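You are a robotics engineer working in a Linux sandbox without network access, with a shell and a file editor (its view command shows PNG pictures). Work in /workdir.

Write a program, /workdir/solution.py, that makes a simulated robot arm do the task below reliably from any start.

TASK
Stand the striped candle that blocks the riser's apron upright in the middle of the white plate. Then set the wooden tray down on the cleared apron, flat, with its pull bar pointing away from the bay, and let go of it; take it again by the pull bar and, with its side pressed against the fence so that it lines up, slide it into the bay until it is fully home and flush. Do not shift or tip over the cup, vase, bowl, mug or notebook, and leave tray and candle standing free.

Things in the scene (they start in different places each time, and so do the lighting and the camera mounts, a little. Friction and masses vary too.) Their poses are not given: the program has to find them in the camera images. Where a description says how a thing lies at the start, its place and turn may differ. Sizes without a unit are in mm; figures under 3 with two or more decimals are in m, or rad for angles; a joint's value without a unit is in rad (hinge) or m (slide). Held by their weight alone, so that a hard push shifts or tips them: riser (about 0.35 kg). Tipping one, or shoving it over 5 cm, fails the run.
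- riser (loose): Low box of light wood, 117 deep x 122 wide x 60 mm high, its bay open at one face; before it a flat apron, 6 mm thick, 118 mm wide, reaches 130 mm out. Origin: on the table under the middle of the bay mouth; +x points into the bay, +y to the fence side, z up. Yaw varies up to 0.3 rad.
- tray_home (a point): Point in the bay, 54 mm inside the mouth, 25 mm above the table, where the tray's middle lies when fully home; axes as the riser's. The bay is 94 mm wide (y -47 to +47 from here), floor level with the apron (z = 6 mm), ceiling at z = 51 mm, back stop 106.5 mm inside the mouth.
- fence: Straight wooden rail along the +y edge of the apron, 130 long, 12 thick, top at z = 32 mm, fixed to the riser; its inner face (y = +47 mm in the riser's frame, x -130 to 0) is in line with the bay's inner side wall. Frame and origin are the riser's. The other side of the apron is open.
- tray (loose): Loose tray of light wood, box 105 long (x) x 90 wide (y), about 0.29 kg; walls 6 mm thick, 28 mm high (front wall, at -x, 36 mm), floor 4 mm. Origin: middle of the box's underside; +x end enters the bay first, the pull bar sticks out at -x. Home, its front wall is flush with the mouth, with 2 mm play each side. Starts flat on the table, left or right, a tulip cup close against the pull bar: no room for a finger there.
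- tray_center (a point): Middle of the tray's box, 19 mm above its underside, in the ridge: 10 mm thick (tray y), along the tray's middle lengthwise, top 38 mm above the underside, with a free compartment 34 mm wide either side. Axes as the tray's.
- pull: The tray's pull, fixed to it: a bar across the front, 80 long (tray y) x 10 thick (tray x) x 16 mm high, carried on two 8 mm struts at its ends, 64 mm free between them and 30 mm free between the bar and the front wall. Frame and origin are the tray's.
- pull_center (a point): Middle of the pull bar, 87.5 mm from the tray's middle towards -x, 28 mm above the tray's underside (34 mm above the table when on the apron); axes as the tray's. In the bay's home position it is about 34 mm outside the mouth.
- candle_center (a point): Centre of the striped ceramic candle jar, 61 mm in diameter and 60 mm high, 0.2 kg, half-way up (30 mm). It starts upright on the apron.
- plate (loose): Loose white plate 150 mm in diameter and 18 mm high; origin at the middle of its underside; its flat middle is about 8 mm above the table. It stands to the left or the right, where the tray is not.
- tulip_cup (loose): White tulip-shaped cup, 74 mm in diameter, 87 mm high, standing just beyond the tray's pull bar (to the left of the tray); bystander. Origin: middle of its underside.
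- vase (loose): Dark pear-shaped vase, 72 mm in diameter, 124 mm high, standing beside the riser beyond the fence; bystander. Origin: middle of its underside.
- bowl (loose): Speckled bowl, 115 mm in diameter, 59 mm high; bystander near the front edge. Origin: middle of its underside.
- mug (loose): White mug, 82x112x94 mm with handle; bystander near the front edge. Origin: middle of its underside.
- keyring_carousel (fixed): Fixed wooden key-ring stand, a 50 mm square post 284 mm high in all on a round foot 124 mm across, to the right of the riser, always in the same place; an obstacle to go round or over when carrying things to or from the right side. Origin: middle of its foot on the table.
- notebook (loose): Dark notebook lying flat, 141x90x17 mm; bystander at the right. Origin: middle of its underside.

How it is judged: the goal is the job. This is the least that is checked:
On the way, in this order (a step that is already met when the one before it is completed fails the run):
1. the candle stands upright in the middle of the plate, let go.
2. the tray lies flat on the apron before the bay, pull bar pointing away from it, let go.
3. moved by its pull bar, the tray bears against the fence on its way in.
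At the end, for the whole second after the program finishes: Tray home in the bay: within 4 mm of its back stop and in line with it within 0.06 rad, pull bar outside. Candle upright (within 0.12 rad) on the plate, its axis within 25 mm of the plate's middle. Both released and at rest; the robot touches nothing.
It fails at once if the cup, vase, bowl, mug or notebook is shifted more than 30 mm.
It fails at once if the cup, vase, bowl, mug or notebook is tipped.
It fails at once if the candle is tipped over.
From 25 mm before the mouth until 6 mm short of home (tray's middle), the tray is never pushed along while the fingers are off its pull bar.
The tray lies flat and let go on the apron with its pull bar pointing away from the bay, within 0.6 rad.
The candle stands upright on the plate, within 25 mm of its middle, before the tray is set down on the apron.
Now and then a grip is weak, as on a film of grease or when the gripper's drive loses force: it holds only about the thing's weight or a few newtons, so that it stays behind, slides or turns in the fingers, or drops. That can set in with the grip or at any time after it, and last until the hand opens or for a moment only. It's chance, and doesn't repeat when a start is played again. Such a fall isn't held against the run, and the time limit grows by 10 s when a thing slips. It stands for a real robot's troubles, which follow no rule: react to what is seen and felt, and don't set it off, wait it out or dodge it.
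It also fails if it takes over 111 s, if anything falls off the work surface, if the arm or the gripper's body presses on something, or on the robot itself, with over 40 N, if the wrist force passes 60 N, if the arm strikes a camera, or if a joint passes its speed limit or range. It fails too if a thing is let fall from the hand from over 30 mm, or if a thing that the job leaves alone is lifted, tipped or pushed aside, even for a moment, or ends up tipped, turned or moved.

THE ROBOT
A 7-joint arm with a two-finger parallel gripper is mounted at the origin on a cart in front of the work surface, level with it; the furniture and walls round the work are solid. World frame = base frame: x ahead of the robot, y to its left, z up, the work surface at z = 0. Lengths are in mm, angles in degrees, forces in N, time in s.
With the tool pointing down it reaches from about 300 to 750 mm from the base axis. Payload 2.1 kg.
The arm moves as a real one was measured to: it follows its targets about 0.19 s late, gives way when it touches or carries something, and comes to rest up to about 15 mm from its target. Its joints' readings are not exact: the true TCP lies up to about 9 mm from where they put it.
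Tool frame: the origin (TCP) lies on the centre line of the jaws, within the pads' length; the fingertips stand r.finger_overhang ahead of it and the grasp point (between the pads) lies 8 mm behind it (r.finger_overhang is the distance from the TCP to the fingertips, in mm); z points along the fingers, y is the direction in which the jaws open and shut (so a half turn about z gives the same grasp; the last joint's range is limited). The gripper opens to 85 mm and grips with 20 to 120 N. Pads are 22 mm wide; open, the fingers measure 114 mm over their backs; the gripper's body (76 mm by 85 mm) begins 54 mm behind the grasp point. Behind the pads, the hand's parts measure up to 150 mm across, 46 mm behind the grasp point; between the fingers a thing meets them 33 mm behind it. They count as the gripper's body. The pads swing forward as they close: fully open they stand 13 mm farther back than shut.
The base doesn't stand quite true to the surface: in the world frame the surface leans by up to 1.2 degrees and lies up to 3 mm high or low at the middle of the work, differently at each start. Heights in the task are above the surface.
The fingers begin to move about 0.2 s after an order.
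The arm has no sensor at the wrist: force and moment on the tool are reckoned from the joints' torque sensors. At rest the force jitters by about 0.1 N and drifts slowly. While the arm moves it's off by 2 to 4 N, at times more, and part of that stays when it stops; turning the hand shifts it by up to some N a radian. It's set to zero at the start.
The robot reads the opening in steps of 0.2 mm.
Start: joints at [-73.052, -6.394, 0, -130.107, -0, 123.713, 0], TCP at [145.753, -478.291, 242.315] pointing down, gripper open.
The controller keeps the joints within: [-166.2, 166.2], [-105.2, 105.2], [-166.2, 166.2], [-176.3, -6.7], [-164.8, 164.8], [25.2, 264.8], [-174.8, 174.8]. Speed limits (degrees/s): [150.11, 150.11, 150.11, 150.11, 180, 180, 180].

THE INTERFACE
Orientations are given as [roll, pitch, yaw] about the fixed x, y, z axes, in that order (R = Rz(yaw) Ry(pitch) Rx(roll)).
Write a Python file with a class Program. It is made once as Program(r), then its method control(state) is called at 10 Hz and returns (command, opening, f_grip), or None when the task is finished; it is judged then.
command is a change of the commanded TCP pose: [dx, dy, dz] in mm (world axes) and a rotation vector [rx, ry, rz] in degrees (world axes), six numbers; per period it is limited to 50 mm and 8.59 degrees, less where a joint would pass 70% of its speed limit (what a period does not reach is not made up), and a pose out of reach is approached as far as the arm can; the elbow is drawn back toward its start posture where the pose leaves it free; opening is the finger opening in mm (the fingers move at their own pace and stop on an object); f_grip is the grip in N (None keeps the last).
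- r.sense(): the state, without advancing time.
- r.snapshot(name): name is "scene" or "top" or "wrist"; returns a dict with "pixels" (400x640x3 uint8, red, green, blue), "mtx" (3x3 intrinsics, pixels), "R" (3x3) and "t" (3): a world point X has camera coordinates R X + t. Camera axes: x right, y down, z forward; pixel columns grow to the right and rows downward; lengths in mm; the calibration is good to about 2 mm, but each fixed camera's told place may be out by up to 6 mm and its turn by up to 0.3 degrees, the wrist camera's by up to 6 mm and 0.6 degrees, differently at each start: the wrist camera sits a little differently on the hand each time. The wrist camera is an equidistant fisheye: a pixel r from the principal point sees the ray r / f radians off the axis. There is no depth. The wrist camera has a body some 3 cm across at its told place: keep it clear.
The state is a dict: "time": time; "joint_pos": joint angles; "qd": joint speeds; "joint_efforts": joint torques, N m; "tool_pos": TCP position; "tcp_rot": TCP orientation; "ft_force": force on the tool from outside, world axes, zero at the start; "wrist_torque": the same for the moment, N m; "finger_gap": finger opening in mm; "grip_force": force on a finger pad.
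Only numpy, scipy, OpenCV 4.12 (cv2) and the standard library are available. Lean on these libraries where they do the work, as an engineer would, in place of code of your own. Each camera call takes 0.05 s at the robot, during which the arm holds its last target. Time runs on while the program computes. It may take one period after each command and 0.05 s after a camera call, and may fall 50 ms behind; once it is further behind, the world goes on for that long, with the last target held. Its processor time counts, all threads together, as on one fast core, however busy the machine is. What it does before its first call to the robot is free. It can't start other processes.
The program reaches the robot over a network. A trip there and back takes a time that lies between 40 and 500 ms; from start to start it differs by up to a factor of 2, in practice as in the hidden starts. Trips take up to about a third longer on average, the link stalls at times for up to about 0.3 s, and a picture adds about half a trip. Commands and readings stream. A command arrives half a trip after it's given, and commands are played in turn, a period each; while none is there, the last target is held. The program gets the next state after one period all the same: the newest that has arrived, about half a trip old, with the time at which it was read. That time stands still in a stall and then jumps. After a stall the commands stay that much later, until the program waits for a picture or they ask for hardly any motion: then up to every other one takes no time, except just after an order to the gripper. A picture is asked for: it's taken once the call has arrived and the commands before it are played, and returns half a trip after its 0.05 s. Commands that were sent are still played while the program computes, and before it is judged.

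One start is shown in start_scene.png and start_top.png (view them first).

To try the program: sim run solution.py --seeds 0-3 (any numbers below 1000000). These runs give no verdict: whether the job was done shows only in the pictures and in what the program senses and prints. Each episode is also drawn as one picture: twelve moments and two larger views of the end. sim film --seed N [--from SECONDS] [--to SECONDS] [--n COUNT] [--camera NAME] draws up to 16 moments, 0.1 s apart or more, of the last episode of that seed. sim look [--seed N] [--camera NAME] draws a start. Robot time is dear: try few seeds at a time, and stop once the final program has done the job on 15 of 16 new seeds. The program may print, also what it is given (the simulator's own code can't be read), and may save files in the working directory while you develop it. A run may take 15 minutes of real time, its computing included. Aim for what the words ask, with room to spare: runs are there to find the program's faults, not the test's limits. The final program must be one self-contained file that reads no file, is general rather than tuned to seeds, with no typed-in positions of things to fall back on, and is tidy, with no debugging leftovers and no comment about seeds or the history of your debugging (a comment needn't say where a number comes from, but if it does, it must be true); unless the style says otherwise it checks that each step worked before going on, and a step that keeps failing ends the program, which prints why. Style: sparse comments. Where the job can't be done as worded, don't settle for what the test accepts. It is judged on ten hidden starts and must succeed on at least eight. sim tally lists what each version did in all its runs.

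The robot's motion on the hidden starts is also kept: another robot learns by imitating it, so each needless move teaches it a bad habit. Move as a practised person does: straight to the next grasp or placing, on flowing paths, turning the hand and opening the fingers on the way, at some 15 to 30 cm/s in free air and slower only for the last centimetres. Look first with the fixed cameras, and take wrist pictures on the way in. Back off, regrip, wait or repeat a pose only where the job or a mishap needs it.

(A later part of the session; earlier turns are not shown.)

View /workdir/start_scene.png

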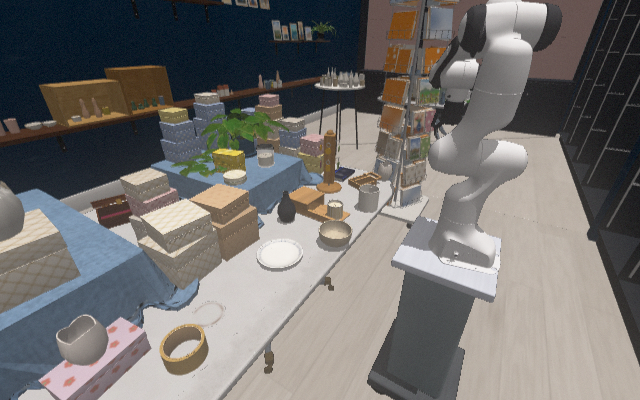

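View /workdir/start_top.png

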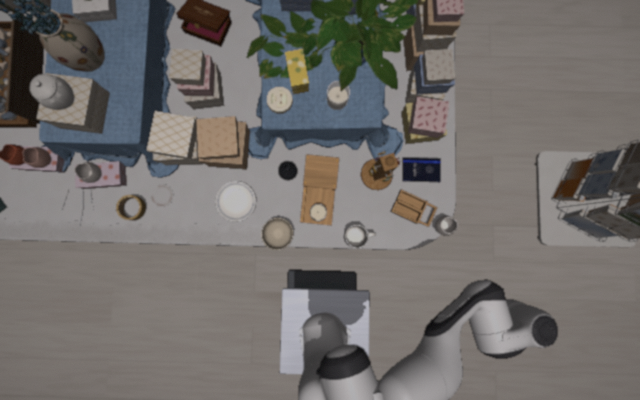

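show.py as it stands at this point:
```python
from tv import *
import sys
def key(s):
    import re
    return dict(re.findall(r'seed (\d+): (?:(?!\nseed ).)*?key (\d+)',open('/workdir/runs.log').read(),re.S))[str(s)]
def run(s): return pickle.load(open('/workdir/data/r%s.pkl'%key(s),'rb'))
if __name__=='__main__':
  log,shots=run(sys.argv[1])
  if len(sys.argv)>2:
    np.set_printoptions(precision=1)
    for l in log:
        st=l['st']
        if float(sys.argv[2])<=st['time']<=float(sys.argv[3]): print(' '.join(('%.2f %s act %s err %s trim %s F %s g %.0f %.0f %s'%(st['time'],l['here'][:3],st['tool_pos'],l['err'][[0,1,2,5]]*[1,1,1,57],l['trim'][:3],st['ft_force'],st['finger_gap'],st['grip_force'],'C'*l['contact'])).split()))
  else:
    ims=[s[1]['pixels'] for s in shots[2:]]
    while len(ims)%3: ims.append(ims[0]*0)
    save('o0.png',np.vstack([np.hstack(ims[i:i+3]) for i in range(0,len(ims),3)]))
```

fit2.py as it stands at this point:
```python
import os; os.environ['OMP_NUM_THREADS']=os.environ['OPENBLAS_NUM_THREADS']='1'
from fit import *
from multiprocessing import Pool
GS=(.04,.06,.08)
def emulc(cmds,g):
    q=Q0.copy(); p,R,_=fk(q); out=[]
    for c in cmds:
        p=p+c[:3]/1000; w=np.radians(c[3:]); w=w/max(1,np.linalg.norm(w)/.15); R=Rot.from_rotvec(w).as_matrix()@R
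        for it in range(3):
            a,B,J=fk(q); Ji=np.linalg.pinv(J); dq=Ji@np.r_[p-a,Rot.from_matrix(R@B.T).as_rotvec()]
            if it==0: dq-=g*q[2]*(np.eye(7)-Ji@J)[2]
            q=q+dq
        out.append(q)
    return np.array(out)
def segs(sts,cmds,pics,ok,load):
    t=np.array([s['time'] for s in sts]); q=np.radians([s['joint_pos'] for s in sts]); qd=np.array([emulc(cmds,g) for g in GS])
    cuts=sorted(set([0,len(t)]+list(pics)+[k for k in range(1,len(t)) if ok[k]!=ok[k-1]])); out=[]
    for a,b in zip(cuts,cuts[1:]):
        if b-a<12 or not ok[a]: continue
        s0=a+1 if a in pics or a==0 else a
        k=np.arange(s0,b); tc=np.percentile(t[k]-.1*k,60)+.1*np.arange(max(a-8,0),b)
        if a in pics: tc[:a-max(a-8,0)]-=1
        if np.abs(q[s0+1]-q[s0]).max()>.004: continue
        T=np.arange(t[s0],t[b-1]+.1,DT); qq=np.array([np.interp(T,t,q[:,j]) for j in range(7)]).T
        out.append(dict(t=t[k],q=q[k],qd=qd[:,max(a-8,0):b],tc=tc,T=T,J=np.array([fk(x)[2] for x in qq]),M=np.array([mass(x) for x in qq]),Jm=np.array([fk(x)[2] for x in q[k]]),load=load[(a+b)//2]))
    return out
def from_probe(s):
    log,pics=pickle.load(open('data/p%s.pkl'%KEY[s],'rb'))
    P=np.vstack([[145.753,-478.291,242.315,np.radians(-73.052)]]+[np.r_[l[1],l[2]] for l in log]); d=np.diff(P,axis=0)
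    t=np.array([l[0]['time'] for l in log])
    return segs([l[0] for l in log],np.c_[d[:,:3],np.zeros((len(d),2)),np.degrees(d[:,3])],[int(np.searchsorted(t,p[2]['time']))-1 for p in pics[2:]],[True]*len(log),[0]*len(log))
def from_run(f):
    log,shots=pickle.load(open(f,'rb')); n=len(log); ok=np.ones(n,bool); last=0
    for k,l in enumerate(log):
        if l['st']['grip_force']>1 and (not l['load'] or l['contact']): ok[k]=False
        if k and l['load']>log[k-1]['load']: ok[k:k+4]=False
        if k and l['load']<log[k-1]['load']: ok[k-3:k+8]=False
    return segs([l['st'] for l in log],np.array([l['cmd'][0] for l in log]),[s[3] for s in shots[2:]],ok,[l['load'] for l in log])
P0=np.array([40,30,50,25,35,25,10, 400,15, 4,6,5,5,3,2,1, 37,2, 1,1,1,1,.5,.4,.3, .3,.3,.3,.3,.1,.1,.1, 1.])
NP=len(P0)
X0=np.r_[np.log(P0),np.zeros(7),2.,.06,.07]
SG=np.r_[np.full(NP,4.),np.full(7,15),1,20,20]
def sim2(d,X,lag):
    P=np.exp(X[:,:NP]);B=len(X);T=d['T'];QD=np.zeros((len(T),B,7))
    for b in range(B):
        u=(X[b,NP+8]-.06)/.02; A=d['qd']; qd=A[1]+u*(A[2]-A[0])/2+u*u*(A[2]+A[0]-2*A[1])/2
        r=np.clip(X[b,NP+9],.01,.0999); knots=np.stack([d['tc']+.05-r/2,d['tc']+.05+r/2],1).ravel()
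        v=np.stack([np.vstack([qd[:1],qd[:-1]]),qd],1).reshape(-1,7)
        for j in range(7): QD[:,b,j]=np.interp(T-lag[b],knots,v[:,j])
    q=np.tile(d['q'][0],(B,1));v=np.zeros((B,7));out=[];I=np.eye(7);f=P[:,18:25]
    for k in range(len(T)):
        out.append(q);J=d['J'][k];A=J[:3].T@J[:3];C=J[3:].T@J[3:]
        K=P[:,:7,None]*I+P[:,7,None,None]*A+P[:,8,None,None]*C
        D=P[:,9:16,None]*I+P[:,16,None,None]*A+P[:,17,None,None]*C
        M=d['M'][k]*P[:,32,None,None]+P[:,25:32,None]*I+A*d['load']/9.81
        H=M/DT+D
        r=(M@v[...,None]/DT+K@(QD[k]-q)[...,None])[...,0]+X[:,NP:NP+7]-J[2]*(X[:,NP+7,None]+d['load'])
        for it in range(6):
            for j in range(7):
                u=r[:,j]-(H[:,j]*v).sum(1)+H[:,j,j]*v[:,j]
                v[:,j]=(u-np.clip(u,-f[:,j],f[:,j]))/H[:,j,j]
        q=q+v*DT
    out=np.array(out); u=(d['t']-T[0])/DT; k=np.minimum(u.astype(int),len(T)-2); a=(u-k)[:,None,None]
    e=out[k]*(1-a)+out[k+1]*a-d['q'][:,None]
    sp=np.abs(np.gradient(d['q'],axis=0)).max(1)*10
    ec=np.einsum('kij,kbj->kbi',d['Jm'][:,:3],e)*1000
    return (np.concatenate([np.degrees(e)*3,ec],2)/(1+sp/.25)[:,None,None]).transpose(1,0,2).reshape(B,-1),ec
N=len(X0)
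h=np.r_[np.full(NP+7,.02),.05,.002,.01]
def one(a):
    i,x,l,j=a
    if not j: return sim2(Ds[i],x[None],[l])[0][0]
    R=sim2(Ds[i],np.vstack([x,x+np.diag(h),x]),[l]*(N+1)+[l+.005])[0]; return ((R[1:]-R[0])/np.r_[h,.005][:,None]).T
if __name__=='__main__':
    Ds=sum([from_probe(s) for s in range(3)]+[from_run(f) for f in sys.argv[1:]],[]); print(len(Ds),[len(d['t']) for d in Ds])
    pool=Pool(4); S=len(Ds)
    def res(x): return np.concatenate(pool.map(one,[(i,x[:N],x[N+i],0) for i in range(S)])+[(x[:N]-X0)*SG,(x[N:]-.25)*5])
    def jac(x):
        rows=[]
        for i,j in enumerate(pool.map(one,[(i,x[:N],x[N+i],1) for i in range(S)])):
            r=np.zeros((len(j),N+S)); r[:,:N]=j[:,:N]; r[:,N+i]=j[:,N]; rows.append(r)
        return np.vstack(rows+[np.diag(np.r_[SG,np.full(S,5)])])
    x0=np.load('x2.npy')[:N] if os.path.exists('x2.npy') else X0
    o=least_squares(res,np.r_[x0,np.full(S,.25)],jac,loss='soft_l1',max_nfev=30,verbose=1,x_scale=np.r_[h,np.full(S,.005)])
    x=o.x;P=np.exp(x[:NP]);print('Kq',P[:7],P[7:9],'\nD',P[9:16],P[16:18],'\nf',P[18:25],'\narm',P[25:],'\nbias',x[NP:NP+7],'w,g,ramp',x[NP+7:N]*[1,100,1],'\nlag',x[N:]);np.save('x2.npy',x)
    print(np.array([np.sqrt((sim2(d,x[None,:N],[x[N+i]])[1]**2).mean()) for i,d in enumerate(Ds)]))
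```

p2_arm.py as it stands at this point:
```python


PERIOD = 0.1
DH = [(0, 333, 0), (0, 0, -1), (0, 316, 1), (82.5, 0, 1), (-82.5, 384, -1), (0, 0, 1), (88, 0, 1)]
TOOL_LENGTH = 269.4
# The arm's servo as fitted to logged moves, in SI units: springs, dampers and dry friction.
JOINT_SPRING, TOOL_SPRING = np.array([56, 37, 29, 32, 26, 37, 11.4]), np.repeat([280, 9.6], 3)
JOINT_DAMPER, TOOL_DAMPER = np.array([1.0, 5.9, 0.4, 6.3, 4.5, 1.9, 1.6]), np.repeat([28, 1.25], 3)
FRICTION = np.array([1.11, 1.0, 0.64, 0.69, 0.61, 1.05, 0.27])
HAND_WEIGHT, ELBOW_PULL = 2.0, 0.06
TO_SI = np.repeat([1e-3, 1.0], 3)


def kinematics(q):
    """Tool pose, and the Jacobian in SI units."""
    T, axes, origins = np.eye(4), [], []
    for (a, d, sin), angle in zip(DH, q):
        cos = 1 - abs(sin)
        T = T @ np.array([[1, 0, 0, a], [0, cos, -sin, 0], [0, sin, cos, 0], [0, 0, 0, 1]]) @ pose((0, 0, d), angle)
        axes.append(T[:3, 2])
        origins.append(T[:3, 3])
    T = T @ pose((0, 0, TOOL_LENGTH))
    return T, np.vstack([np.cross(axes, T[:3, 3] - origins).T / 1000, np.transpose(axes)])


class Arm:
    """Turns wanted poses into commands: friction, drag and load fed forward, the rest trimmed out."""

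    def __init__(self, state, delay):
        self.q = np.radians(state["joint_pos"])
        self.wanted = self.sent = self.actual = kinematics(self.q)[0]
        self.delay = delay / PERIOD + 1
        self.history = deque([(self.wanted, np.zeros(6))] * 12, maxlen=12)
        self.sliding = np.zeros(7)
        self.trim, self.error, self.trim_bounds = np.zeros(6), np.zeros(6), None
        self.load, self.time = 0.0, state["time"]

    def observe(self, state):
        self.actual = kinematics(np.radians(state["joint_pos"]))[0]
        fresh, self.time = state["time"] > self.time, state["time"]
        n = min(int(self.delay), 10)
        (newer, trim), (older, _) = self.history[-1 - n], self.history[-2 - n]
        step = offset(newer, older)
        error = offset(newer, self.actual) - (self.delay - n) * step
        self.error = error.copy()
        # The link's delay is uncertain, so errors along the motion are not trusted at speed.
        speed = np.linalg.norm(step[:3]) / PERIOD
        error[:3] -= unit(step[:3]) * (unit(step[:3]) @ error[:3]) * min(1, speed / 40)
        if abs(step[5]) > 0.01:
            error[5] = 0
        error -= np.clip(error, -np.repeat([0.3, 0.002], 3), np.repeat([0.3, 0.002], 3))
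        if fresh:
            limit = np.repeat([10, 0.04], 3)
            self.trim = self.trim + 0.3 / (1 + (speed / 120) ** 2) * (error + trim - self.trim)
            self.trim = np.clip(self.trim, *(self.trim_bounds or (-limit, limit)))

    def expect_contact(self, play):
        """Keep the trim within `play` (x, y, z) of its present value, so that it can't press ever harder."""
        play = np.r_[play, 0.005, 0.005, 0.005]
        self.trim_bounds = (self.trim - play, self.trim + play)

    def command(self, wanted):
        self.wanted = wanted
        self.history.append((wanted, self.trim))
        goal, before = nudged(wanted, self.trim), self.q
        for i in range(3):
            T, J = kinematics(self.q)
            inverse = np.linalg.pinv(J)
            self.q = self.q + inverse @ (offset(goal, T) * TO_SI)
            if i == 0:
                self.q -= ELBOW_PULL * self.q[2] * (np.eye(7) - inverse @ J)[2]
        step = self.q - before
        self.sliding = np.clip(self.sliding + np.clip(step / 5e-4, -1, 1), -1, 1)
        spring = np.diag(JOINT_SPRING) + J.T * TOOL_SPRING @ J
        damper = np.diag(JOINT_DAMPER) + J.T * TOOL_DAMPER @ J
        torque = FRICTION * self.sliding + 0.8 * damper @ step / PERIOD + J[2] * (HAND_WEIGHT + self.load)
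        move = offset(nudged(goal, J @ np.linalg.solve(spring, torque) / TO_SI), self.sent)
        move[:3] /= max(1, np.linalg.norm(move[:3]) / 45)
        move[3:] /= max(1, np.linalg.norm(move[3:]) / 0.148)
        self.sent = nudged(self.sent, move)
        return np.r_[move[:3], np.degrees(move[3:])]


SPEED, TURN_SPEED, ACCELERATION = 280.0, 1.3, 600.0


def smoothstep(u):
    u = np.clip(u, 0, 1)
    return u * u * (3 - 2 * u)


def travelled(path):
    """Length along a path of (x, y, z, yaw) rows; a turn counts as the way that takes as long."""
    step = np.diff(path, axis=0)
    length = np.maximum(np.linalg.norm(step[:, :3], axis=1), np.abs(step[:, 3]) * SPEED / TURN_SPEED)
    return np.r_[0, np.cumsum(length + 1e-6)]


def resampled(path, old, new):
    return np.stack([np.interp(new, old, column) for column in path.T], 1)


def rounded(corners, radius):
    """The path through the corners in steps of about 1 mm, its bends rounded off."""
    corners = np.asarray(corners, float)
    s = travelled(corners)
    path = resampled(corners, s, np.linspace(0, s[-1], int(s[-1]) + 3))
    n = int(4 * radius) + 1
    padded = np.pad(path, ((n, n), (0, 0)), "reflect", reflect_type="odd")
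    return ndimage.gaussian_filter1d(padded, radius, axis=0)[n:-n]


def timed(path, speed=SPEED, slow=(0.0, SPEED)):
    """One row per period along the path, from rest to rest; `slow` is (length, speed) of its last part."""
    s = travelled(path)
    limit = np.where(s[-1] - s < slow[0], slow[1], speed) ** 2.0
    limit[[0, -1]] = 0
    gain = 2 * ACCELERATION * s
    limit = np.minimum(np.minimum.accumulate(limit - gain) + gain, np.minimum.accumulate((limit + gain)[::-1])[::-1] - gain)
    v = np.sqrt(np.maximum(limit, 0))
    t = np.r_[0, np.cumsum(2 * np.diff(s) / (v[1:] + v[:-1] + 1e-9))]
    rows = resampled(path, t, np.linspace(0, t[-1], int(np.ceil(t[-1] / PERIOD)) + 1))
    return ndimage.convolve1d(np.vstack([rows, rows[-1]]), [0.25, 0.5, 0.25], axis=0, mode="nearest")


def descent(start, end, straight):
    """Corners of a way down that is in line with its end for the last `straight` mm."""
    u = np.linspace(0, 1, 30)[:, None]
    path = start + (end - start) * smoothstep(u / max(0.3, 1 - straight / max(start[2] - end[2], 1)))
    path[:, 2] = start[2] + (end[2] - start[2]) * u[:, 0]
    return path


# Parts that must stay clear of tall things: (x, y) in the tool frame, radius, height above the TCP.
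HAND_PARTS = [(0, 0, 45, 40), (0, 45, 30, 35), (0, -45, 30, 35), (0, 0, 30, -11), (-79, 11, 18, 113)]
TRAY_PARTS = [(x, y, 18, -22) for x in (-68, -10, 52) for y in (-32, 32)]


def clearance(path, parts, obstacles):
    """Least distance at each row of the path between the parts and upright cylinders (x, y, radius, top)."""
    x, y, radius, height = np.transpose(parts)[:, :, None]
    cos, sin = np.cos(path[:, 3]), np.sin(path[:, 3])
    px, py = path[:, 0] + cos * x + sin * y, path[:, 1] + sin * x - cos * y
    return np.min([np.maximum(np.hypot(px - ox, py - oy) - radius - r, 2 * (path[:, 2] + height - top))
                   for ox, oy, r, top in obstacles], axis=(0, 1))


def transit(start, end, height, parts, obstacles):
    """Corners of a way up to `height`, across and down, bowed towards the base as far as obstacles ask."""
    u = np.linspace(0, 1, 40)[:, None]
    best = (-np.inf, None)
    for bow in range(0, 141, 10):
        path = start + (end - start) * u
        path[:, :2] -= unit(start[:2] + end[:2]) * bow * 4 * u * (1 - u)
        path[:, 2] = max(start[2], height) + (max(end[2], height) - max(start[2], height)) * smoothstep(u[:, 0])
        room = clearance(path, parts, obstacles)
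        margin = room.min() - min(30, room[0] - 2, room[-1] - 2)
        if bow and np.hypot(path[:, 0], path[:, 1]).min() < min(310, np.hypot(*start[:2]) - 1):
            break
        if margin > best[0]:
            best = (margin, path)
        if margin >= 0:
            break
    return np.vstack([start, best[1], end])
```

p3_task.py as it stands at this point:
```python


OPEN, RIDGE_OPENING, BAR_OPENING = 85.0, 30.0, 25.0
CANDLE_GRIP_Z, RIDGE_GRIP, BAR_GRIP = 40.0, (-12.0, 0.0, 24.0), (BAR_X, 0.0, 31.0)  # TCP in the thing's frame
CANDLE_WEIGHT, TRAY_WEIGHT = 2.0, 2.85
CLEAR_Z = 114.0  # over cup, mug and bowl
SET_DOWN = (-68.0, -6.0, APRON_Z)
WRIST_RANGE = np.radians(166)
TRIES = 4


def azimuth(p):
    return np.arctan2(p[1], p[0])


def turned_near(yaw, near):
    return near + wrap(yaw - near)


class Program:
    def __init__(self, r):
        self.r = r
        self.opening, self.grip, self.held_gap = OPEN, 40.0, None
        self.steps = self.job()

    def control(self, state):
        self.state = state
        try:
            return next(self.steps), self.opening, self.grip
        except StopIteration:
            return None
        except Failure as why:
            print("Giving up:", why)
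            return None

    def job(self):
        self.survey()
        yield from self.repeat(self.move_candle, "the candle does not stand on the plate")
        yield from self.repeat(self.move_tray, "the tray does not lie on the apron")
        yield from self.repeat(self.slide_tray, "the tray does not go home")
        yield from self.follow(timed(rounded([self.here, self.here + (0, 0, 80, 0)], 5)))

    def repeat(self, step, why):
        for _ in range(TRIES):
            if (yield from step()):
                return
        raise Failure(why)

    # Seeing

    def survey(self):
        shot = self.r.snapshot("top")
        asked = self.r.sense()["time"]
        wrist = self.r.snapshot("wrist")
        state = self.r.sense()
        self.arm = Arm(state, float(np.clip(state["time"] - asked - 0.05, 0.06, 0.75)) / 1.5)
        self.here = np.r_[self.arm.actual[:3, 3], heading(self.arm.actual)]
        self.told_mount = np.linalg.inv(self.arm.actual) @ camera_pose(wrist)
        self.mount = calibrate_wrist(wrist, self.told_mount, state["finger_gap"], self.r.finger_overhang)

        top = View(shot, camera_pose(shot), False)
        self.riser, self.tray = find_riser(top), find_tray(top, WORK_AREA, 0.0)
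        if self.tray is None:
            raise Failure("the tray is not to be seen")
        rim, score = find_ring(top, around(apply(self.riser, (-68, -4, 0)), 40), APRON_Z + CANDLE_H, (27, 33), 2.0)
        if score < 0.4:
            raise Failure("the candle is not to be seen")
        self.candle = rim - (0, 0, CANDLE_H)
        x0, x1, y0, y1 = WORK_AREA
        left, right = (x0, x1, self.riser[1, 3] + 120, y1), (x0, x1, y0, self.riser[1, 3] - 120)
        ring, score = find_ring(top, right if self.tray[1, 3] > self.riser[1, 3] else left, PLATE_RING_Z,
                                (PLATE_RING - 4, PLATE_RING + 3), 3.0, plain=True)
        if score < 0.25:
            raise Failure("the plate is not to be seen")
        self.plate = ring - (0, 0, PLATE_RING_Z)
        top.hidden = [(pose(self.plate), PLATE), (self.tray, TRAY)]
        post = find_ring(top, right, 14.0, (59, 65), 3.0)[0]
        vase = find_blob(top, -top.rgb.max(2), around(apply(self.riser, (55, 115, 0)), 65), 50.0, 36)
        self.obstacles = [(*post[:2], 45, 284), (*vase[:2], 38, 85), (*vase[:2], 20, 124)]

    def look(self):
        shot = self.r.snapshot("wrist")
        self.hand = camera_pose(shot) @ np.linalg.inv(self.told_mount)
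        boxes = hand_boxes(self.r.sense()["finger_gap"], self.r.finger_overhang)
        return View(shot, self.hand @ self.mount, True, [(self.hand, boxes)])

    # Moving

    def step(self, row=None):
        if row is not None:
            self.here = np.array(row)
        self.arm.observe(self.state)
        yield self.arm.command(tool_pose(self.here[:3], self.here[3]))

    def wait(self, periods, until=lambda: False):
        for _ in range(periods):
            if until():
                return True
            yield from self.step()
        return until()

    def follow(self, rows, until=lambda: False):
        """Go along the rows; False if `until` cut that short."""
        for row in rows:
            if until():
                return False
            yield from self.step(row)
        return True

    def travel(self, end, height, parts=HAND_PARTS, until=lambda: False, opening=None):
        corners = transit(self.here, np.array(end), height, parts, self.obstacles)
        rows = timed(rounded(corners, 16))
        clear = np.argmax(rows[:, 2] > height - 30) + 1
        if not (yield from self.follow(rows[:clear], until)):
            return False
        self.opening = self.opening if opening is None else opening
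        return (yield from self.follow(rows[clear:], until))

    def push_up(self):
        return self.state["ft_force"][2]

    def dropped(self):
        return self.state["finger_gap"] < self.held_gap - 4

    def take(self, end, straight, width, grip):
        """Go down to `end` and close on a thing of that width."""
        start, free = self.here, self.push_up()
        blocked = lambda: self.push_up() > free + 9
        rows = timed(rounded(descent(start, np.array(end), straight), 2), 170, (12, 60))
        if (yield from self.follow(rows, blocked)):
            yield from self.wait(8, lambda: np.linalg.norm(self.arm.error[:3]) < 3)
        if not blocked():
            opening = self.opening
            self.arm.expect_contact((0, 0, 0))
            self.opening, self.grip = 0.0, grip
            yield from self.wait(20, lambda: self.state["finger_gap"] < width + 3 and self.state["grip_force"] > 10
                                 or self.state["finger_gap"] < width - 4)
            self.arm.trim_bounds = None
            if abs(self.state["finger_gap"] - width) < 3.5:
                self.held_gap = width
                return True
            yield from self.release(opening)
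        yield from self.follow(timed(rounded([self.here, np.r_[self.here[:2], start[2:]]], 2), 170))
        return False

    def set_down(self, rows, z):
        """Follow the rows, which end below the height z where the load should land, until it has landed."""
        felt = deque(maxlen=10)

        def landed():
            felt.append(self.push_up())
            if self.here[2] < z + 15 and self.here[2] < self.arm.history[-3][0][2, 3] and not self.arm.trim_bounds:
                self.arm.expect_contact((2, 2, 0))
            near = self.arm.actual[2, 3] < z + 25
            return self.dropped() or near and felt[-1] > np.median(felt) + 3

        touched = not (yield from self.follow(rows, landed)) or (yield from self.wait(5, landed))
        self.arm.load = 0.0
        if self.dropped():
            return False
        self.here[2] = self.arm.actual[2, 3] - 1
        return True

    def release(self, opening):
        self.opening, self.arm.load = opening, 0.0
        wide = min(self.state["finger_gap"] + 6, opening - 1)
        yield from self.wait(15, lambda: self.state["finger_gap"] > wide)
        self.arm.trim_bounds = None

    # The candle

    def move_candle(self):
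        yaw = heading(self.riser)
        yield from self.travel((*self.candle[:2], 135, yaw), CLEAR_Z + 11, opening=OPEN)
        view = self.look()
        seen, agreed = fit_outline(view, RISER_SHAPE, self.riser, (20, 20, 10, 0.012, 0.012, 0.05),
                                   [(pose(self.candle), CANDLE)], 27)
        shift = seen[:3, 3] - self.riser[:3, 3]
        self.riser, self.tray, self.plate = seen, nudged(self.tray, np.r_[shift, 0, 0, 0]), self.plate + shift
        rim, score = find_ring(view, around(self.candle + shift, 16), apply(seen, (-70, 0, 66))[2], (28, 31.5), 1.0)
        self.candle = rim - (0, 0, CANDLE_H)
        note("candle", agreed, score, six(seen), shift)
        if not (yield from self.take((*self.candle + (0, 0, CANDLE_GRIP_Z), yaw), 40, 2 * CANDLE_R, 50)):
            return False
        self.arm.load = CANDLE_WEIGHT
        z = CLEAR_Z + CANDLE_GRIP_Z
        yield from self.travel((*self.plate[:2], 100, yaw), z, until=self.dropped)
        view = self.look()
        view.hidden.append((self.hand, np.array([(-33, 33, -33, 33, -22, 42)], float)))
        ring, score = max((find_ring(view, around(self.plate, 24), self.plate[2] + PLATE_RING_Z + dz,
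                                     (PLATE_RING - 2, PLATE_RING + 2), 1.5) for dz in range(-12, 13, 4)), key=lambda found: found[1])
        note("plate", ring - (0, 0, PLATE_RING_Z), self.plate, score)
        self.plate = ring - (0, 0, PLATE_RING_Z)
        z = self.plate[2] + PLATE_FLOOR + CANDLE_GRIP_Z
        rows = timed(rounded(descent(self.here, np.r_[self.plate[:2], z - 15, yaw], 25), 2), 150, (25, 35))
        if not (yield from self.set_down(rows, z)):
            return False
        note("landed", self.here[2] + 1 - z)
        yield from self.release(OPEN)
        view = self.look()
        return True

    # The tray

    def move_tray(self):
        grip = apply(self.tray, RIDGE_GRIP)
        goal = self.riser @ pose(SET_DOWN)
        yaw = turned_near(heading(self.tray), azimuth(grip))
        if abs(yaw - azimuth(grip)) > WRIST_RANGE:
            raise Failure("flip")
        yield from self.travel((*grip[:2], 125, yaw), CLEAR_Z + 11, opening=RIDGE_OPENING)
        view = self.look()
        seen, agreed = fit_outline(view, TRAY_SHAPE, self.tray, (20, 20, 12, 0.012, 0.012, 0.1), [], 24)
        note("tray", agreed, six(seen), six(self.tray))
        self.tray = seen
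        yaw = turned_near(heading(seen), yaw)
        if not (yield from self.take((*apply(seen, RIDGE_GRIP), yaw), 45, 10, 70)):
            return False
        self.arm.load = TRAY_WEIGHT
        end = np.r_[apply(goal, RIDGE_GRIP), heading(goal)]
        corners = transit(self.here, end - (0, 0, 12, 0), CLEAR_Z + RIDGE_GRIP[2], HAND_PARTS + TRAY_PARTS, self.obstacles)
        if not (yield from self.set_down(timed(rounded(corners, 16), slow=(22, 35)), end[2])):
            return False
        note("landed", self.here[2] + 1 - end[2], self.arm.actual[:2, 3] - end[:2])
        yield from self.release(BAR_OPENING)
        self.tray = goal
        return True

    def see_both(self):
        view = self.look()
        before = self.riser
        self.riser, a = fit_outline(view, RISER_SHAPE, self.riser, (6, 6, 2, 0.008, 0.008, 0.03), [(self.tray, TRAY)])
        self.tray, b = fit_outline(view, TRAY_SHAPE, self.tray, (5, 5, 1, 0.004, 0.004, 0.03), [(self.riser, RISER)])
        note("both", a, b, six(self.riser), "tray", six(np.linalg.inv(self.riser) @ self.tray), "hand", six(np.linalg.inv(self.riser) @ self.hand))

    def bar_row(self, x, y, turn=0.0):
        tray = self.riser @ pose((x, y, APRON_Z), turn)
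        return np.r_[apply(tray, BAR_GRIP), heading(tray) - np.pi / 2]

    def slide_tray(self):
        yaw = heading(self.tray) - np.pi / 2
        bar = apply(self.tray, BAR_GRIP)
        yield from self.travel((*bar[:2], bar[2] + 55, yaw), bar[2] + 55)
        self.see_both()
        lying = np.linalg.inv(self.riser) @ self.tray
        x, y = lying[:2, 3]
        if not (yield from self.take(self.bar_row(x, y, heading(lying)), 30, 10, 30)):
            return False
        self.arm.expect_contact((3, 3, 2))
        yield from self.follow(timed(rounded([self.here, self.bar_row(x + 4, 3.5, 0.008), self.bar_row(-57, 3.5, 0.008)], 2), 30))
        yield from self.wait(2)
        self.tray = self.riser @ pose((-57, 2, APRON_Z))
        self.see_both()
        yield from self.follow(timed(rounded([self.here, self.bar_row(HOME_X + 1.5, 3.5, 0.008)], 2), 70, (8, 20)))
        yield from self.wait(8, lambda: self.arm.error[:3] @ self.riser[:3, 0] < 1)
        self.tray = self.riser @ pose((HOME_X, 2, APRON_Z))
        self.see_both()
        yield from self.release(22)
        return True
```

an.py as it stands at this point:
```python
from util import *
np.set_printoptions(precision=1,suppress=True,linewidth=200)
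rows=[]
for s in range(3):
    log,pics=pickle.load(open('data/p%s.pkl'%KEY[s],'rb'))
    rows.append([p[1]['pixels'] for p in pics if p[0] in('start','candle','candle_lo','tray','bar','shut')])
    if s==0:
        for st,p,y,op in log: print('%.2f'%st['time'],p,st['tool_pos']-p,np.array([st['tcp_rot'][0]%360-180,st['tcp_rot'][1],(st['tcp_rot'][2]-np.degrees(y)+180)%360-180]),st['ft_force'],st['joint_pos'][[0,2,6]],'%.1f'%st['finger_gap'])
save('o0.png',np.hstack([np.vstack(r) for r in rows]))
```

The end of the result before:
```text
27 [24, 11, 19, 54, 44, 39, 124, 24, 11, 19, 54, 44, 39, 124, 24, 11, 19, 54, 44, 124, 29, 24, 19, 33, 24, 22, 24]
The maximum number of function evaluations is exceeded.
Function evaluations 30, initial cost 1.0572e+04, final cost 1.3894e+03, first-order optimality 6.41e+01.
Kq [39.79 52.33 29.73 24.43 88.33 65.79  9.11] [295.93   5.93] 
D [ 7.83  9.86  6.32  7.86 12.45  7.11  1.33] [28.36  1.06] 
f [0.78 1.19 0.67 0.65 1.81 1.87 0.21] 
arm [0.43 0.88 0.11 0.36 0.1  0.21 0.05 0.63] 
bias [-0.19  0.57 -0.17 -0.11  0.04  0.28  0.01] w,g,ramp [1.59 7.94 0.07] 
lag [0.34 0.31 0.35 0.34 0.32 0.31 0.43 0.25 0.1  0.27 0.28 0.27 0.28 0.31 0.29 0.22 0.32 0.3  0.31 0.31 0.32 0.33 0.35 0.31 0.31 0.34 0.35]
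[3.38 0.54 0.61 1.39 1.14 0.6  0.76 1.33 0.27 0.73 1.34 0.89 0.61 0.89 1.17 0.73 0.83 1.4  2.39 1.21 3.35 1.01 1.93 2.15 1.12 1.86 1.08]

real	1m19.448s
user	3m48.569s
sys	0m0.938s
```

```bash
cd /workdir; sed -i "s/M=d\['M'\]\[k\]\*P\[:,32,None,None\]+P/M=2.5*A*P[:,32,None,None]+P/; s/\.3,\.3,\.3,\.3,\.1,\.1,\.1, 1\./.6,1,.5,.4,.1,.1,.05, 1./; s/GS=(.04,.06,.08)/GS=(.06,.08,.10)/; s/(X\[b,NP+8\]-.06)/(X[b,NP+8]-.08)/; s/2.,.06,.07/2.,.08,.07/; s/np.full(S,.25)\]/np.full(S,.31)]/; s/x\[N:\]-.25)\*5/x[N:]-.31)*5/" fit2.py; time python3 fit2.py data/r57565.pkl
```

```text
27 [24, 11, 19, 54, 44, 39, 124, 24, 11, 19, 54, 44, 39, 124, 24, 11, 19, 54, 44, 124, 29, 24, 19, 33, 24, 22, 24]
`xtol` termination condition is satisfied.
Function evaluations 24, initial cost 2.1347e+03, final cost 1.3696e+03, first-order optimality 3.58e+01.
Kq [39.53 51.8  28.46 23.78 84.26 66.71  7.31] [286.79   5.12] 
D [ 7.79  9.89  6.21  7.83 11.91  7.36  1.08] [27.85  0.91] 
f [0.77 1.17 0.65 0.64 1.73 1.88 0.17] 
arm [0.59 1.35 0.21 0.3  0.1  0.28 0.04 1.03] 
bias [-0.18  0.48 -0.18 -0.04  0.04  0.31  0.01] w,g,ramp [1.69 7.94 0.08] 
lag [0.34 0.31 0.34 0.34 0.32 0.31 0.43 0.25 0.1  0.27 0.28 0.27 0.28 0.31 0.29 0.21 0.32 0.3  0.31 0.31 0.32 0.33 0.35 0.31 0.31 0.34 0.34]
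[3.33 0.52 0.61 1.37 1.15 0.59 0.75 1.27 0.27 0.71 1.33 0.85 0.61 0.89 1.13 0.73 0.83 1.36 2.33 1.2  3.35 0.94 1.97 2.19 1.09 1.85 1.08]

real	1m16.226s
user	3m37.667s
sys	0m1.095s
```

```bash
cd /workdir; python3 - <<'E'
s=open('p2_arm.py').read()
a=s.index("# The arm's servo"); b=s.index("TO_SI =")
s=s[:a]+'''# The arm's servo as fitted to logged moves, in SI units: (per joint, at the tool) for springs, dampers and inertia.
SPRING = (39.5, 51.8, 28.5, 23.8, 84.3, 66.7, 7.3), np.repeat([287, 5.1], 3)
DAMPER = (7.8, 9.9, 6.2, 7.8, 11.9, 7.4, 1.1), np.repeat([28, 0.9], 3)
INERTIA = (0.59, 1.35, 0.21, 0.3, 0.1, 0.28, 0.04), np.repeat([2.6, 0], 3)
FRICTION = np.array([0.77, 1.17, 0.65, 0.64, 1.73, 1.88, 0.17])
TORQUE_BIAS = np.array([-0.18, 0.48, -0.18, -0.04, 0.04, 0.31, 0.01])
HAND_WEIGHT, ELBOW_PULL = 1.7, 0.08
'''+s[b:]
a=s.index("    def command("); b=s.index("        move = offset(nudged")
s=s[:a]+'''    def command(self, wanted, ahead):
        """The command for this period; `ahead` is the pose wanted a period later."""
        last, coming = offset(wanted, self.wanted) * TO_SI, offset(ahead, wanted) * TO_SI
        self.wanted = wanted
        self.history.append((wanted, self.trim))
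        goal, before = nudged(wanted, self.trim), self.q
        for i in range(3):
            T, J = kinematics(self.q)
            inverse = np.linalg.pinv(J)
            self.q = self.q + inverse @ (offset(goal, T) * TO_SI)
            if i == 0:
                self.q -= ELBOW_PULL * self.q[2] * (np.eye(7) - inverse @ J)[2]
        change = inverse @ (coming - last)
        self.sliding = np.clip(self.sliding + np.clip((self.q - before + change / 2) / 5e-4, -1, 1), -1, 1)
        spring, damper, inertia = (np.diag(joint) + J.T * tool @ J for joint, tool in (SPRING, DAMPER, INERTIA))
        torque = (FRICTION * self.sliding + damper @ inverse @ (last + coming) / (2 * PERIOD)
                  + inertia @ change / PERIOD ** 2 + J[2] * (HAND_WEIGHT + self.load) - TORQUE_BIAS)
'''+s[b:]
s=s.replace('''    limit = np.where(s[-1] - s < slow[0], slow[1], speed) ** 2.0
''','''    bend = np.linalg.norm(np.gradient(np.gradient(path[:, :3], s, axis=0), s, axis=0), axis=1)
    limit = np.minimum(np.where(s[-1] - s < slow[0], slow[1], speed) ** 2.0, 1.3 * ACCELERATION / (bend + 1e-6))
''')
s=s.replace("280.0, 1.3, 600.0","280.0, 1.25, 550.0")
open('p2_arm.py','w').write(s)
s=open('p3_task.py').read()
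a=s.index("    def step("); b=s.index("    def wait(")
s=s[:a]+'''    def step(self, row=None, ahead=None):
        self.here = self.here if row is None else np.array(row)
        ahead = self.here if ahead is None else ahead
        self.arm.observe(self.state)
        yield self.arm.command(tool_pose(self.here[:3], self.here[3]), tool_pose(ahead[:3], ahead[3]))

'''+s[b:]
s=s.replace('''        for row in rows:
            if until():
                return False
            yield from self.step(row)''','''        for row, ahead in zip(rows, [*rows[1:], None]):
            if until():
                return False
            yield from self.step(row, ahead)''')
open('p3_task.py','w').write(s)
E
cat > bench.py <<'E'
import os; os.environ['OMP_NUM_THREADS']=os.environ['OPENBLAS_NUM_THREADS']='1'
import numpy as np,sys
from multiprocessing import Pool
np.set_printoptions(precision=1,suppress=True,linewidth=200)
SRC=open('p1_vision.py').read()+open('p2_arm.py').read()
X=np.load('x2.npy')
def trial(a):
    seed,subs=a; src=SRC
    for u,v in subs:
        assert u in src,u
        src=src.replace(u,v)
    G={}; exec(src,G); globals().update(G); rng=np.random.default_rng(seed)
    P=np.exp(X[:33]); P[18:25]*=1+.15*rng.normal(size=7); P[9:18]*=1+.08*rng.normal(size=9); P[25:]*=1+.15*rng.normal(size=8); w=X[40]+.4*rng.normal(); bias=X[33:40]+.08*rng.normal(size=7)*[1,1,1,1,1,1,.1]
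    q=np.radians([-73.052,-6.394,0,-130.107,0,123.713,0]); S=dict(q=q.copy(),qd=q.copy(),v=np.zeros(7),T=kinematics(q)[0],t=0.,queue=[],hist=[(0.,q.copy())])
    lag=int(rng.integers(10,14)); arm=Arm(dict(joint_pos=np.degrees(q),time=0),lag*.025-.06+rng.normal()*.02)
    pend=[q.copy()]*lag
    def tick(cmd):
        old=S['qd']
        if cmd is not None:
            S['T']=nudged(S['T'],np.r_[cmd[:3],np.radians(cmd[3:])]); qd=old.copy()
            for i in range(2):
                T,J=kinematics(qd); I=np.linalg.pinv(J); qd=qd+I@(offset(S['T'],T)*TO_SI)
                if i==0: qd-=.08*qd[2]*(np.eye(7)-I@J)[2]
            S['qd']=qd
        J=kinematics(S['q'])[1];A=J[:3].T@J[:3];C=J[3:].T@J[3:]
        K=np.diag(P[:7])+P[7]*A+P[8]*C;D=np.diag(P[9:16])+P[16]*A+P[17]*C;M=np.diag(P[25:32])+2.5*P[32]*A;H=M/.025+D;v=S['v']
        for k in range(4):
            pend.append(old+(S['qd']-old)*(k+.5)/4); r=M@v/.025+K@(pend.pop(0)-S['q'])+bias-J[2]*w
            for it in range(5):
                for j in range(7):
                    u=r[j]-H[j]@v+H[j,j]*v[j]; v[j]=(u-min(max(u,-P[18+j]),P[18+j]))/H[j,j]
            S['q']=S['q']+v*.025;S['t']+=.025;S['hist'].append((S['t'],S['q']))
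    here=[np.r_[arm.actual[:3,3],heading(arm.actual)]]; TR=[]; CM=[]
    def follow(rows):
        for i,r in enumerate(rows):
            n=rows[min(i+1,len(rows)-1)]; t,qq=S['hist'][-1-int(rng.integers(0,3))*(len(S['hist'])>3)]
            arm.observe(dict(joint_pos=np.degrees(qq),time=t)); c=arm.command(tool_pose(r[:3],r[3]),tool_pose(n[:3],n[3])); CM.append(c[:3]); tick(c); here[0]=r; TR.append(kinematics(S['q'])[0][:3,3])
    out=[]
    for g in ((500,30,0),(450,-300,1.),(430,400,-1.),(380,30,-1.5)):
        e=np.array([g[0]+rng.normal()*30,g[1]+rng.normal()*30,125,g[2]+rng.normal()*.4])
        follow(timed(rounded(transit(here[0],e,125,HAND_PARTS,[(580,-180,45,284)]),22)))
        for _ in range(4): tick(None)
        if hasattr(arm,'rested'): arm.rested()
        e=e+[*rng.normal(size=2)*6,-100,0]; TR.clear()
        follow(timed(rounded(descent(here[0],e,45),2),*DESC)); follow([e]*10); T=np.array(TR)-e[:3]; low=T[:,2]<22
        out.append([np.hypot(*T[low,:2].T).max(),-T[:,2].min(),np.linalg.norm(T[-7]),np.linalg.norm(T[-4]),np.linalg.norm(T[-1]),abs(np.degrees(wrap(heading(kinematics(S['q'])[0])-e[3]))),np.abs(np.diff(CM[-8:],axis=0)).mean()])
    return out
SRC+='\nDESC=(170,(12,60))\n'
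def score(subs):
    with Pool(4) as p: R=np.concatenate(p.map(trial,[(s,subs) for s in range(12)]))
    print([v for u,v in subs],'\n   mean',R.mean(0),'p90',np.percentile(R,90,axis=0))
if __name__=='__main__':
    print('lateral, under, e3,e6,e9, yaw, jitter')
    score([])
    score([('0.3 / (1 + (speed / 120) ** 2)','0')])
    score([('0.3 / (1 + (speed / 120) ** 2)','0.15 / (1 + (speed / 120) ** 2)')])
    score([('0.3 / (1 + (speed / 120) ** 2)','0.3 / (1 + (speed / 40) ** 2)')])
    score([('5e-4','1.5e-3')])
    score([('FRICTION * self','0.85*FRICTION * self')])
    score([('(170,(12,60))','(130,(18,45))')])
E
time python3 bench.py
```

```text
lateral, under, e3,e6,e9, yaw, jitter
[] 
   mean [1.7 1.  1.1 1.  1.1 0.2 0.6] p90 [2.6 1.8 2.  2.2 2.2 0.3 0.9]
['0'] 
   mean [1.6 0.6 1.5 1.4 1.3 0.1 0.1] p90 [2.3 2.4 2.5 2.3 2.5 0.2 0.2]
['0.15 / (1 + (speed / 120) ** 2)'] 
   mean [1.7 1.  1.1 1.  1.1 0.1 0.3] p90 [2.4 1.8 1.8 2.  2.1 0.3 0.6]
['0.3 / (1 + (speed / 40) ** 2)'] 
   mean [1.7 0.7 0.9 0.9 1.1 0.1 0.5] p90 [2.5 1.8 1.8 1.8 2.4 0.3 0.8]
['1.5e-3'] 
   mean [1.9 1.  1.  1.1 1.1 0.2 0.3] p90 [3.  1.8 2.  1.8 1.6 0.3 0.5]
['0.85*FRICTION * self'] 
   mean [1.8 0.5 0.8 0.7 0.8 0.1 0.4] p90 [2.7 1.5 1.6 1.4 1.5 0.3 0.6]
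['(130,(18,45))'] 
   mean [1.4 0.8 1.  0.8 1.  0.2 0.4] p90 [2.2 1.4 1.5 1.5 2.2 0.3 0.6]

real	0m31.780s
user	1m50.091s
sys	0m1.782s
```

```bash
cd /workdir; cat > te.py <<'E'
from show import *
def report(w,S,F,oth):
    P,out=S.outline(w,F,oth); f,n,seen=edge_offsets(w,P,out,3,w.wood,w.warmth)
    sc=np.sum((w.project(P+out)-w.project(P))*n,1); L=apply(np.linalg.inv(F),P); O=out@F[:3,:3]
    g={}
    for l,o,r,s in zip(L,O,f/sc,seen):
        if s:
            ax=np.argmin(np.abs(o)); k=tuple(('*'+('box' if l[0]>0 else 'apr') if i==ax else int(round(l[i]/3)*3)) for i in range(3)); g.setdefault(k,[]).append(r)
    print('    ',' '.join('%s:%.1f(%d)'%(str(k).replace(' ','').replace("'",''),np.median(v),len(v)) for k,v in sorted(g.items(),key=str) if len(v)>3))
for s in range(3):
    log,pics=pickle.load(open('data/p%s.pkl'%KEY[s],'rb')); P={p[0]:p[1:] for p in pics}
    d=load(s)['top'];v=View(d,camera_pose(d),False);R=find_riser(v);c,cs=find_ring(v,around(apply(R,(-68,-4,0)),36),66,(27,33),2.)
    sh,st=P['start']; H=np.eye(4);H[:3,:3]=Rotation.from_euler('xyz',st['tcp_rot'],degrees=True).as_matrix();H[:3,3]=st['tool_pos']
    told=np.linalg.inv(H)@camera_pose(sh); m=calibrate_wrist(sh,told,st['finger_gap'],11.)
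    for n in ('candle','bar','shut'):
        sh,st=P[n]; H=camera_pose(sh)@np.linalg.inv(told)
        w=View(sh,H@m,True,[(H,hand_boxes(st['finger_gap'],11.))]); oth=[(pose(c-[0,0,60]),CANDLE)]
        R,a=fit_outline(w,RISER_SHAPE,R,(20,20,10,.015,.015,.05) if n=='candle' else (20,20,.1,.005,.005,.05),oth,24)
        print(s,n,six(R)); report(w,RISER_SHAPE,R,oth)
log,shots=run(0)
ims=[cv2.resize(shots[i][1]['pixels'][110:310,x:x+360],None,fx=4,fy=4,interpolation=cv2.INTER_CUBIC) for i,x in((7,280),(8,280))]
save('o0.png',np.vstack(ims))
E
python3 te.py
```

View /workdir/o0.png

```text
0 candle [591.85  20.33   0.19  -0.01  -0.03   2.41]
     (*apr,-60,6):0.0(31) (*apr,60,30):0.0(30) (-129,*apr,0):0.2(32) (-129,57,*apr):-0.6(10) (0,-60,*box):-2.2(5)
0 bar [589.76  21.49   0.16  -0.1    0.32   1.9 ]
     (*apr,60,0):0.2(64) (*box,60,0):-0.5(29) (-129,*apr,0):-0.2(32) (117,*box,60):-0.5(30) (117,60,*box):-0.3(15)
0 shut [588.96  19.51   0.14  -0.21   0.35   1.81]
     (*apr,60,0):0.3(64) (*box,60,0):-0.4(29) (-129,*apr,6):-0.3(5) (-129,60,*apr):-0.9(10) (117,*box,60):-0.2(19) (117,60,*box):-0.1(15)
1 candle [512.75  98.61  -0.97  -0.04   0.14  15.68]
     (*apr,-60,6):-0.0(30) (*apr,60,30):-0.0(28) (-129,*apr,0):-0.0(32) (-129,60,*apr):-0.1(10)
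1 bar [511.55  98.8   -0.98  -0.11   0.24  15.07]
     (*apr,60,0):0.2(64) (*box,60,0):-0.5(29) (-129,*apr,0):-0.1(28) (117,*box,60):-2.1(11) (117,60,*box):-0.8(15)
1 shut [511.37  96.5   -0.98  -0.13   0.28  15.05]
     (*apr,60,0):0.4(64) (*box,60,0):-0.3(29) (-129,*apr,6):0.1(14) (-129,60,*apr):-0.4(10) (117,*box,60):-2.4(7) (117,60,*box):-0.6(14)
2 candle [578.93  70.1   -3.49  -0.03  -0.16 -13.82]
     (*apr,-60,6):0.0(31) (*apr,60,30):0.0(30) (-129,*apr,0):0.1(32) (-129,57,*apr):-0.6(10) (0,-60,*box):-1.9(4)
2 bar [578.22  69.11  -3.47  -0.09  -0.39 -14.36]
     (*apr,-60,6):-0.1(5) (*apr,60,0):0.3(64) (*box,-60,60):0.1(15) (*box,60,0):-0.7(29) (-129,*apr,0):0.2(32) (117,*box,60):2.3(30) (117,60,*box):-0.0(15)
2 shut [577.39  66.53  -3.47  -0.13  -0.4  -14.46]
     (*apr,60,0):0.2(64) (*box,60,0):-0.6(29) (-129,*apr,6):1.0(6) (-129,60,*apr):-0.3(10) (117,*box,60):0.0(24) (117,60,*box):-0.0(15)
```

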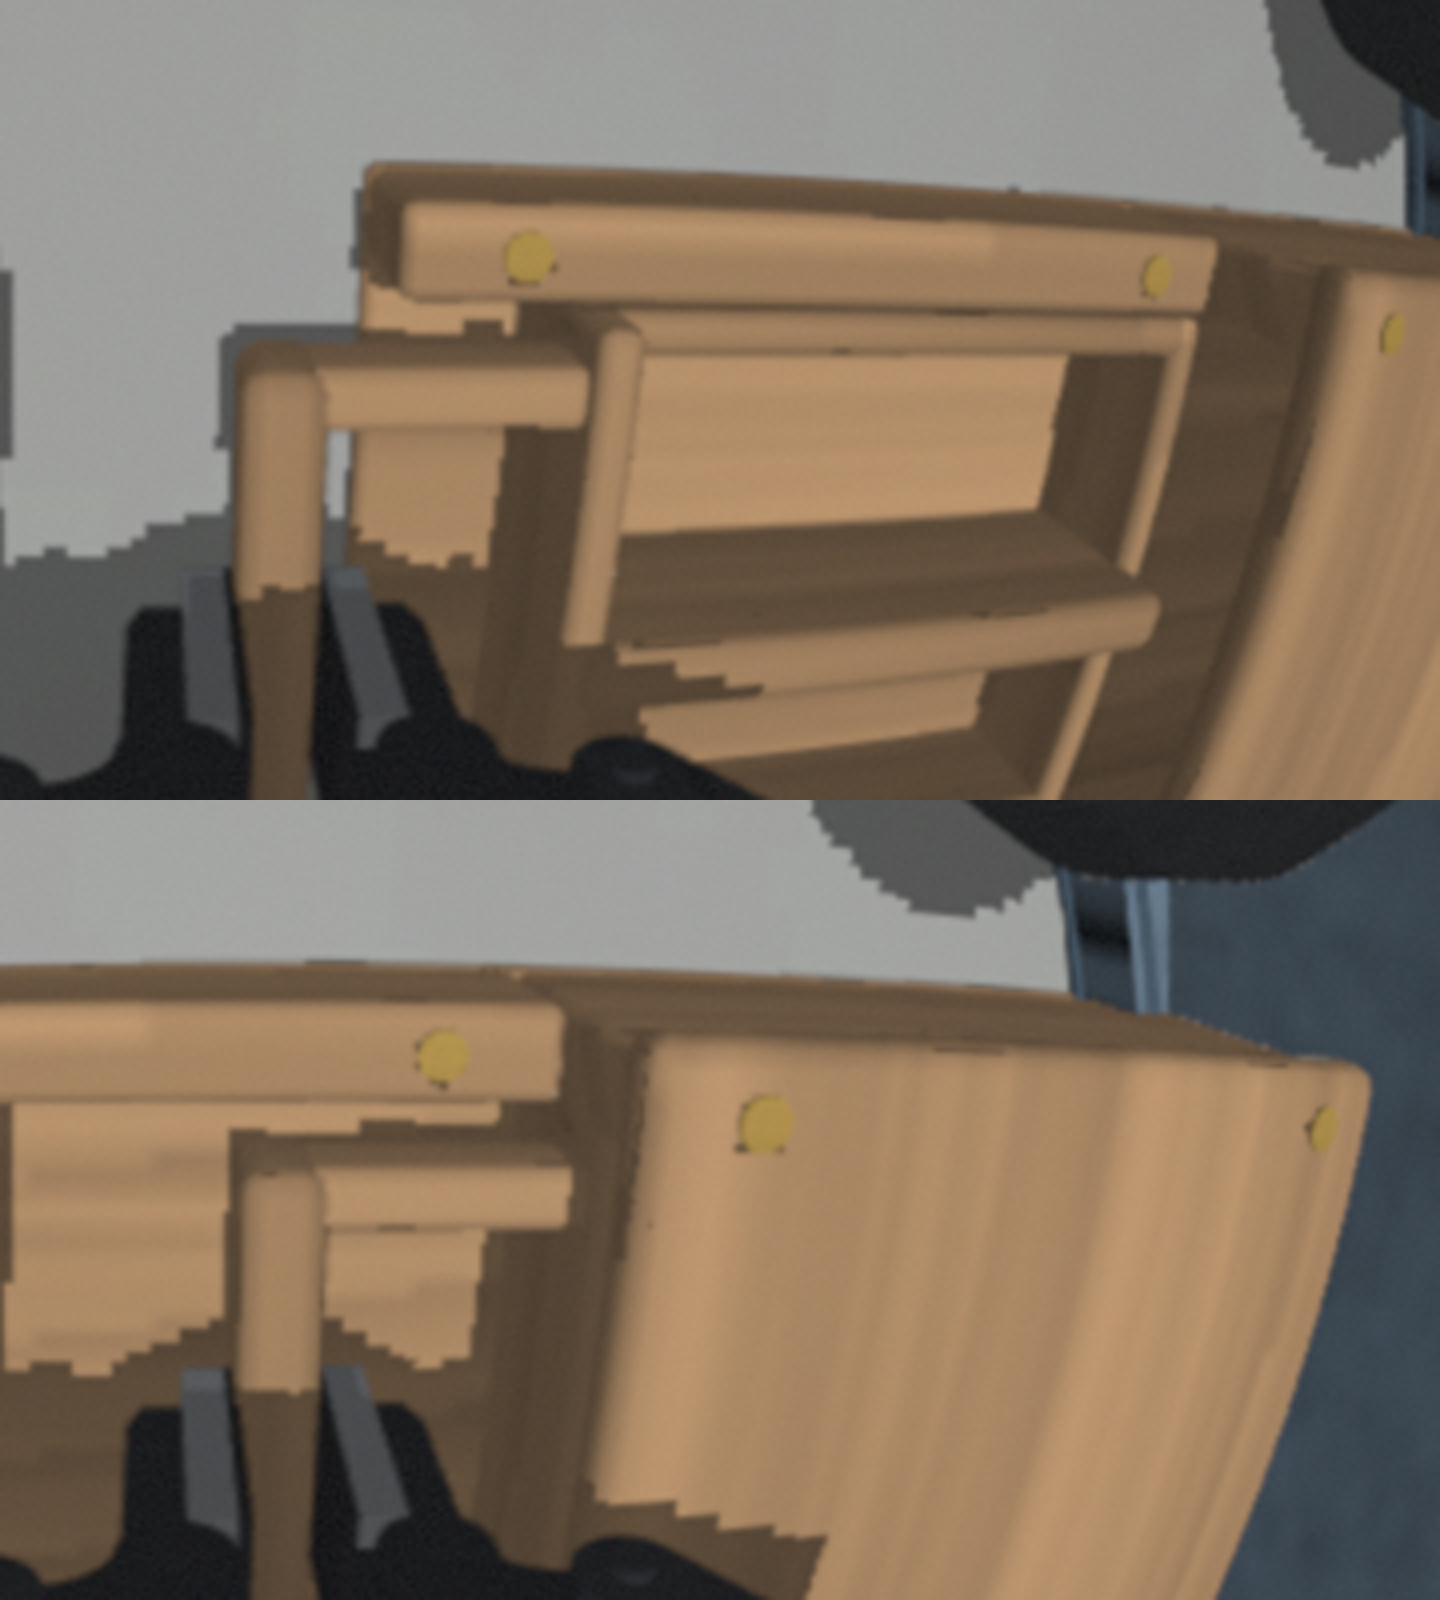

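```bash
cd /workdir; cat > tq.py <<'E'
from show import *
def view(sh):
    n,c,st,k,b=sh; H=camera_pose(c)@np.linalg.inv(b['told_mount'])
    return View(c,H@b['mount'],True,[(H,hand_boxes(st['finger_gap'],11.))]),H,b
if __name__=='__main__':
  log,shots=run(0)
  for i in (3,4):
    w,H,b=view(shots[i]); print(H[:3,3])
    w.hidden.append((H, np.array([(-33, 33, -33, 33, -22, 42)], float)))
    for z in (6,9,12,15,18):
        print(z,[(r,*np.round(p[:2]).tolist(),round(s,2)) for r in (59,60,61,62,63,64) for p,s in [find_ring(w,around(b['plate'],15),z,(r-1.5,r+1.5),1.)]])
    print([(*np.round(p).tolist(),round(s,2)) for z in range(54,85,4) for p,s in [find_ring(view(shots[i])[0],around(b['plate'],15),z+(i==3)*40,(28,31.5),1.)]])
E
python3 tq.py
```

```text
[ 441.48 -282.6    88.38]
6 [(59, 436.0, -286.0, 0.36), (60, 437.0, -285.0, 0.38), (61, 438.0, -284.0, 0.41), (62, 442.0, -281.0, 0.43), (63, 444.0, -281.0, 0.47), (64, 445.0, -281.0, 0.47)]
9 [(59, 435.0, -285.0, 0.38), (60, 436.0, -284.0, 0.4), (61, 438.0, -283.0, 0.43), (62, 442.0, -281.0, 0.46), (63, 444.0, -281.0, 0.46), (64, 440.0, -280.0, 0.46)]
12 [(59, 435.0, -284.0, 0.4), (60, 436.0, -283.0, 0.42), (61, 441.0, -281.0, 0.46), (62, 442.0, -281.0, 0.47), (63, 439.0, -280.0, 0.45), (64, 431.0, -281.0, 0.45)]
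15 [(59, 435.0, -284.0, 0.42), (60, 440.0, -282.0, 0.46), (61, 441.0, -282.0, 0.46), (62, 437.0, -281.0, 0.45), (63, 439.0, -280.0, 0.45), (64, 431.0, -281.0, 0.47)]
18 [(59, 438.0, -282.0, 0.45), (60, 440.0, -282.0, 0.47), (61, 436.0, -281.0, 0.45), (62, 439.0, -280.0, 0.45), (63, 438.0, -282.0, 0.46), (64, 431.0, -280.0, 0.47)]
[(441.0, -282.0, 94.0, 0.25), (439.0, -282.0, 98.0, 0.24), (438.0, -282.0, 102.0, 0.23), (436.0, -282.0, 106.0, 0.22), (435.0, -283.0, 110.0, 0.21), (433.0, -283.0, 114.0, 0.2), (432.0, -284.0, 118.0, 0.19), (431.0, -285.0, 122.0, 0.16)]
[ 446.03 -281.11   50.77]
6 [(59, 430.0, -286.0, 0.35), (60, 430.0, -286.0, 0.37), (61, 438.0, -282.0, 0.39), (62, 439.0, -281.0, 0.42), (63, 444.0, -279.0, 0.47), (64, 445.0, -279.0, 0.49)]
9 [(59, 435.0, -283.0, 0.37), (60, 437.0, -282.0, 0.39), (61, 441.0, -280.0, 0.42), (62, 443.0, -280.0, 0.47), (63, 444.0, -280.0, 0.48), (64, 440.0, -279.0, 0.47)]
12 [(59, 436.0, -282.0, 0.39), (60, 440.0, -280.0, 0.43), (61, 441.0, -280.0, 0.47), (62, 443.0, -280.0, 0.48), (63, 441.0, -282.0, 0.47), (64, 443.0, -282.0, 0.47)]
15 [(59, 439.0, -280.0, 0.44), (60, 440.0, -280.0, 0.48), (61, 441.0, -280.0, 0.47), (62, 438.0, -279.0, 0.47), (63, 431.0, -278.0, 0.47), (64, 432.0, -278.0, 0.48)]
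18 [(59, 439.0, -281.0, 0.48), (60, 440.0, -280.0, 0.47), (61, 437.0, -279.0, 0.46), (62, 430.0, -278.0, 0.47), (63, 430.0, -279.0, 0.47), (64, 432.0, -276.0, 0.46)]
[(447.0, -281.0, 54.0, 0.3), (446.0, -281.0, 58.0, 0.3), (444.0, -281.0, 62.0, 0.29), (443.0, -282.0, 66.0, 0.28), (441.0, -282.0, 70.0, 0.27), (440.0, -283.0, 74.0, 0.25), (438.0, -283.0, 78.0, 0.24), (437.0, -284.0, 82.0, 0.21)]
```

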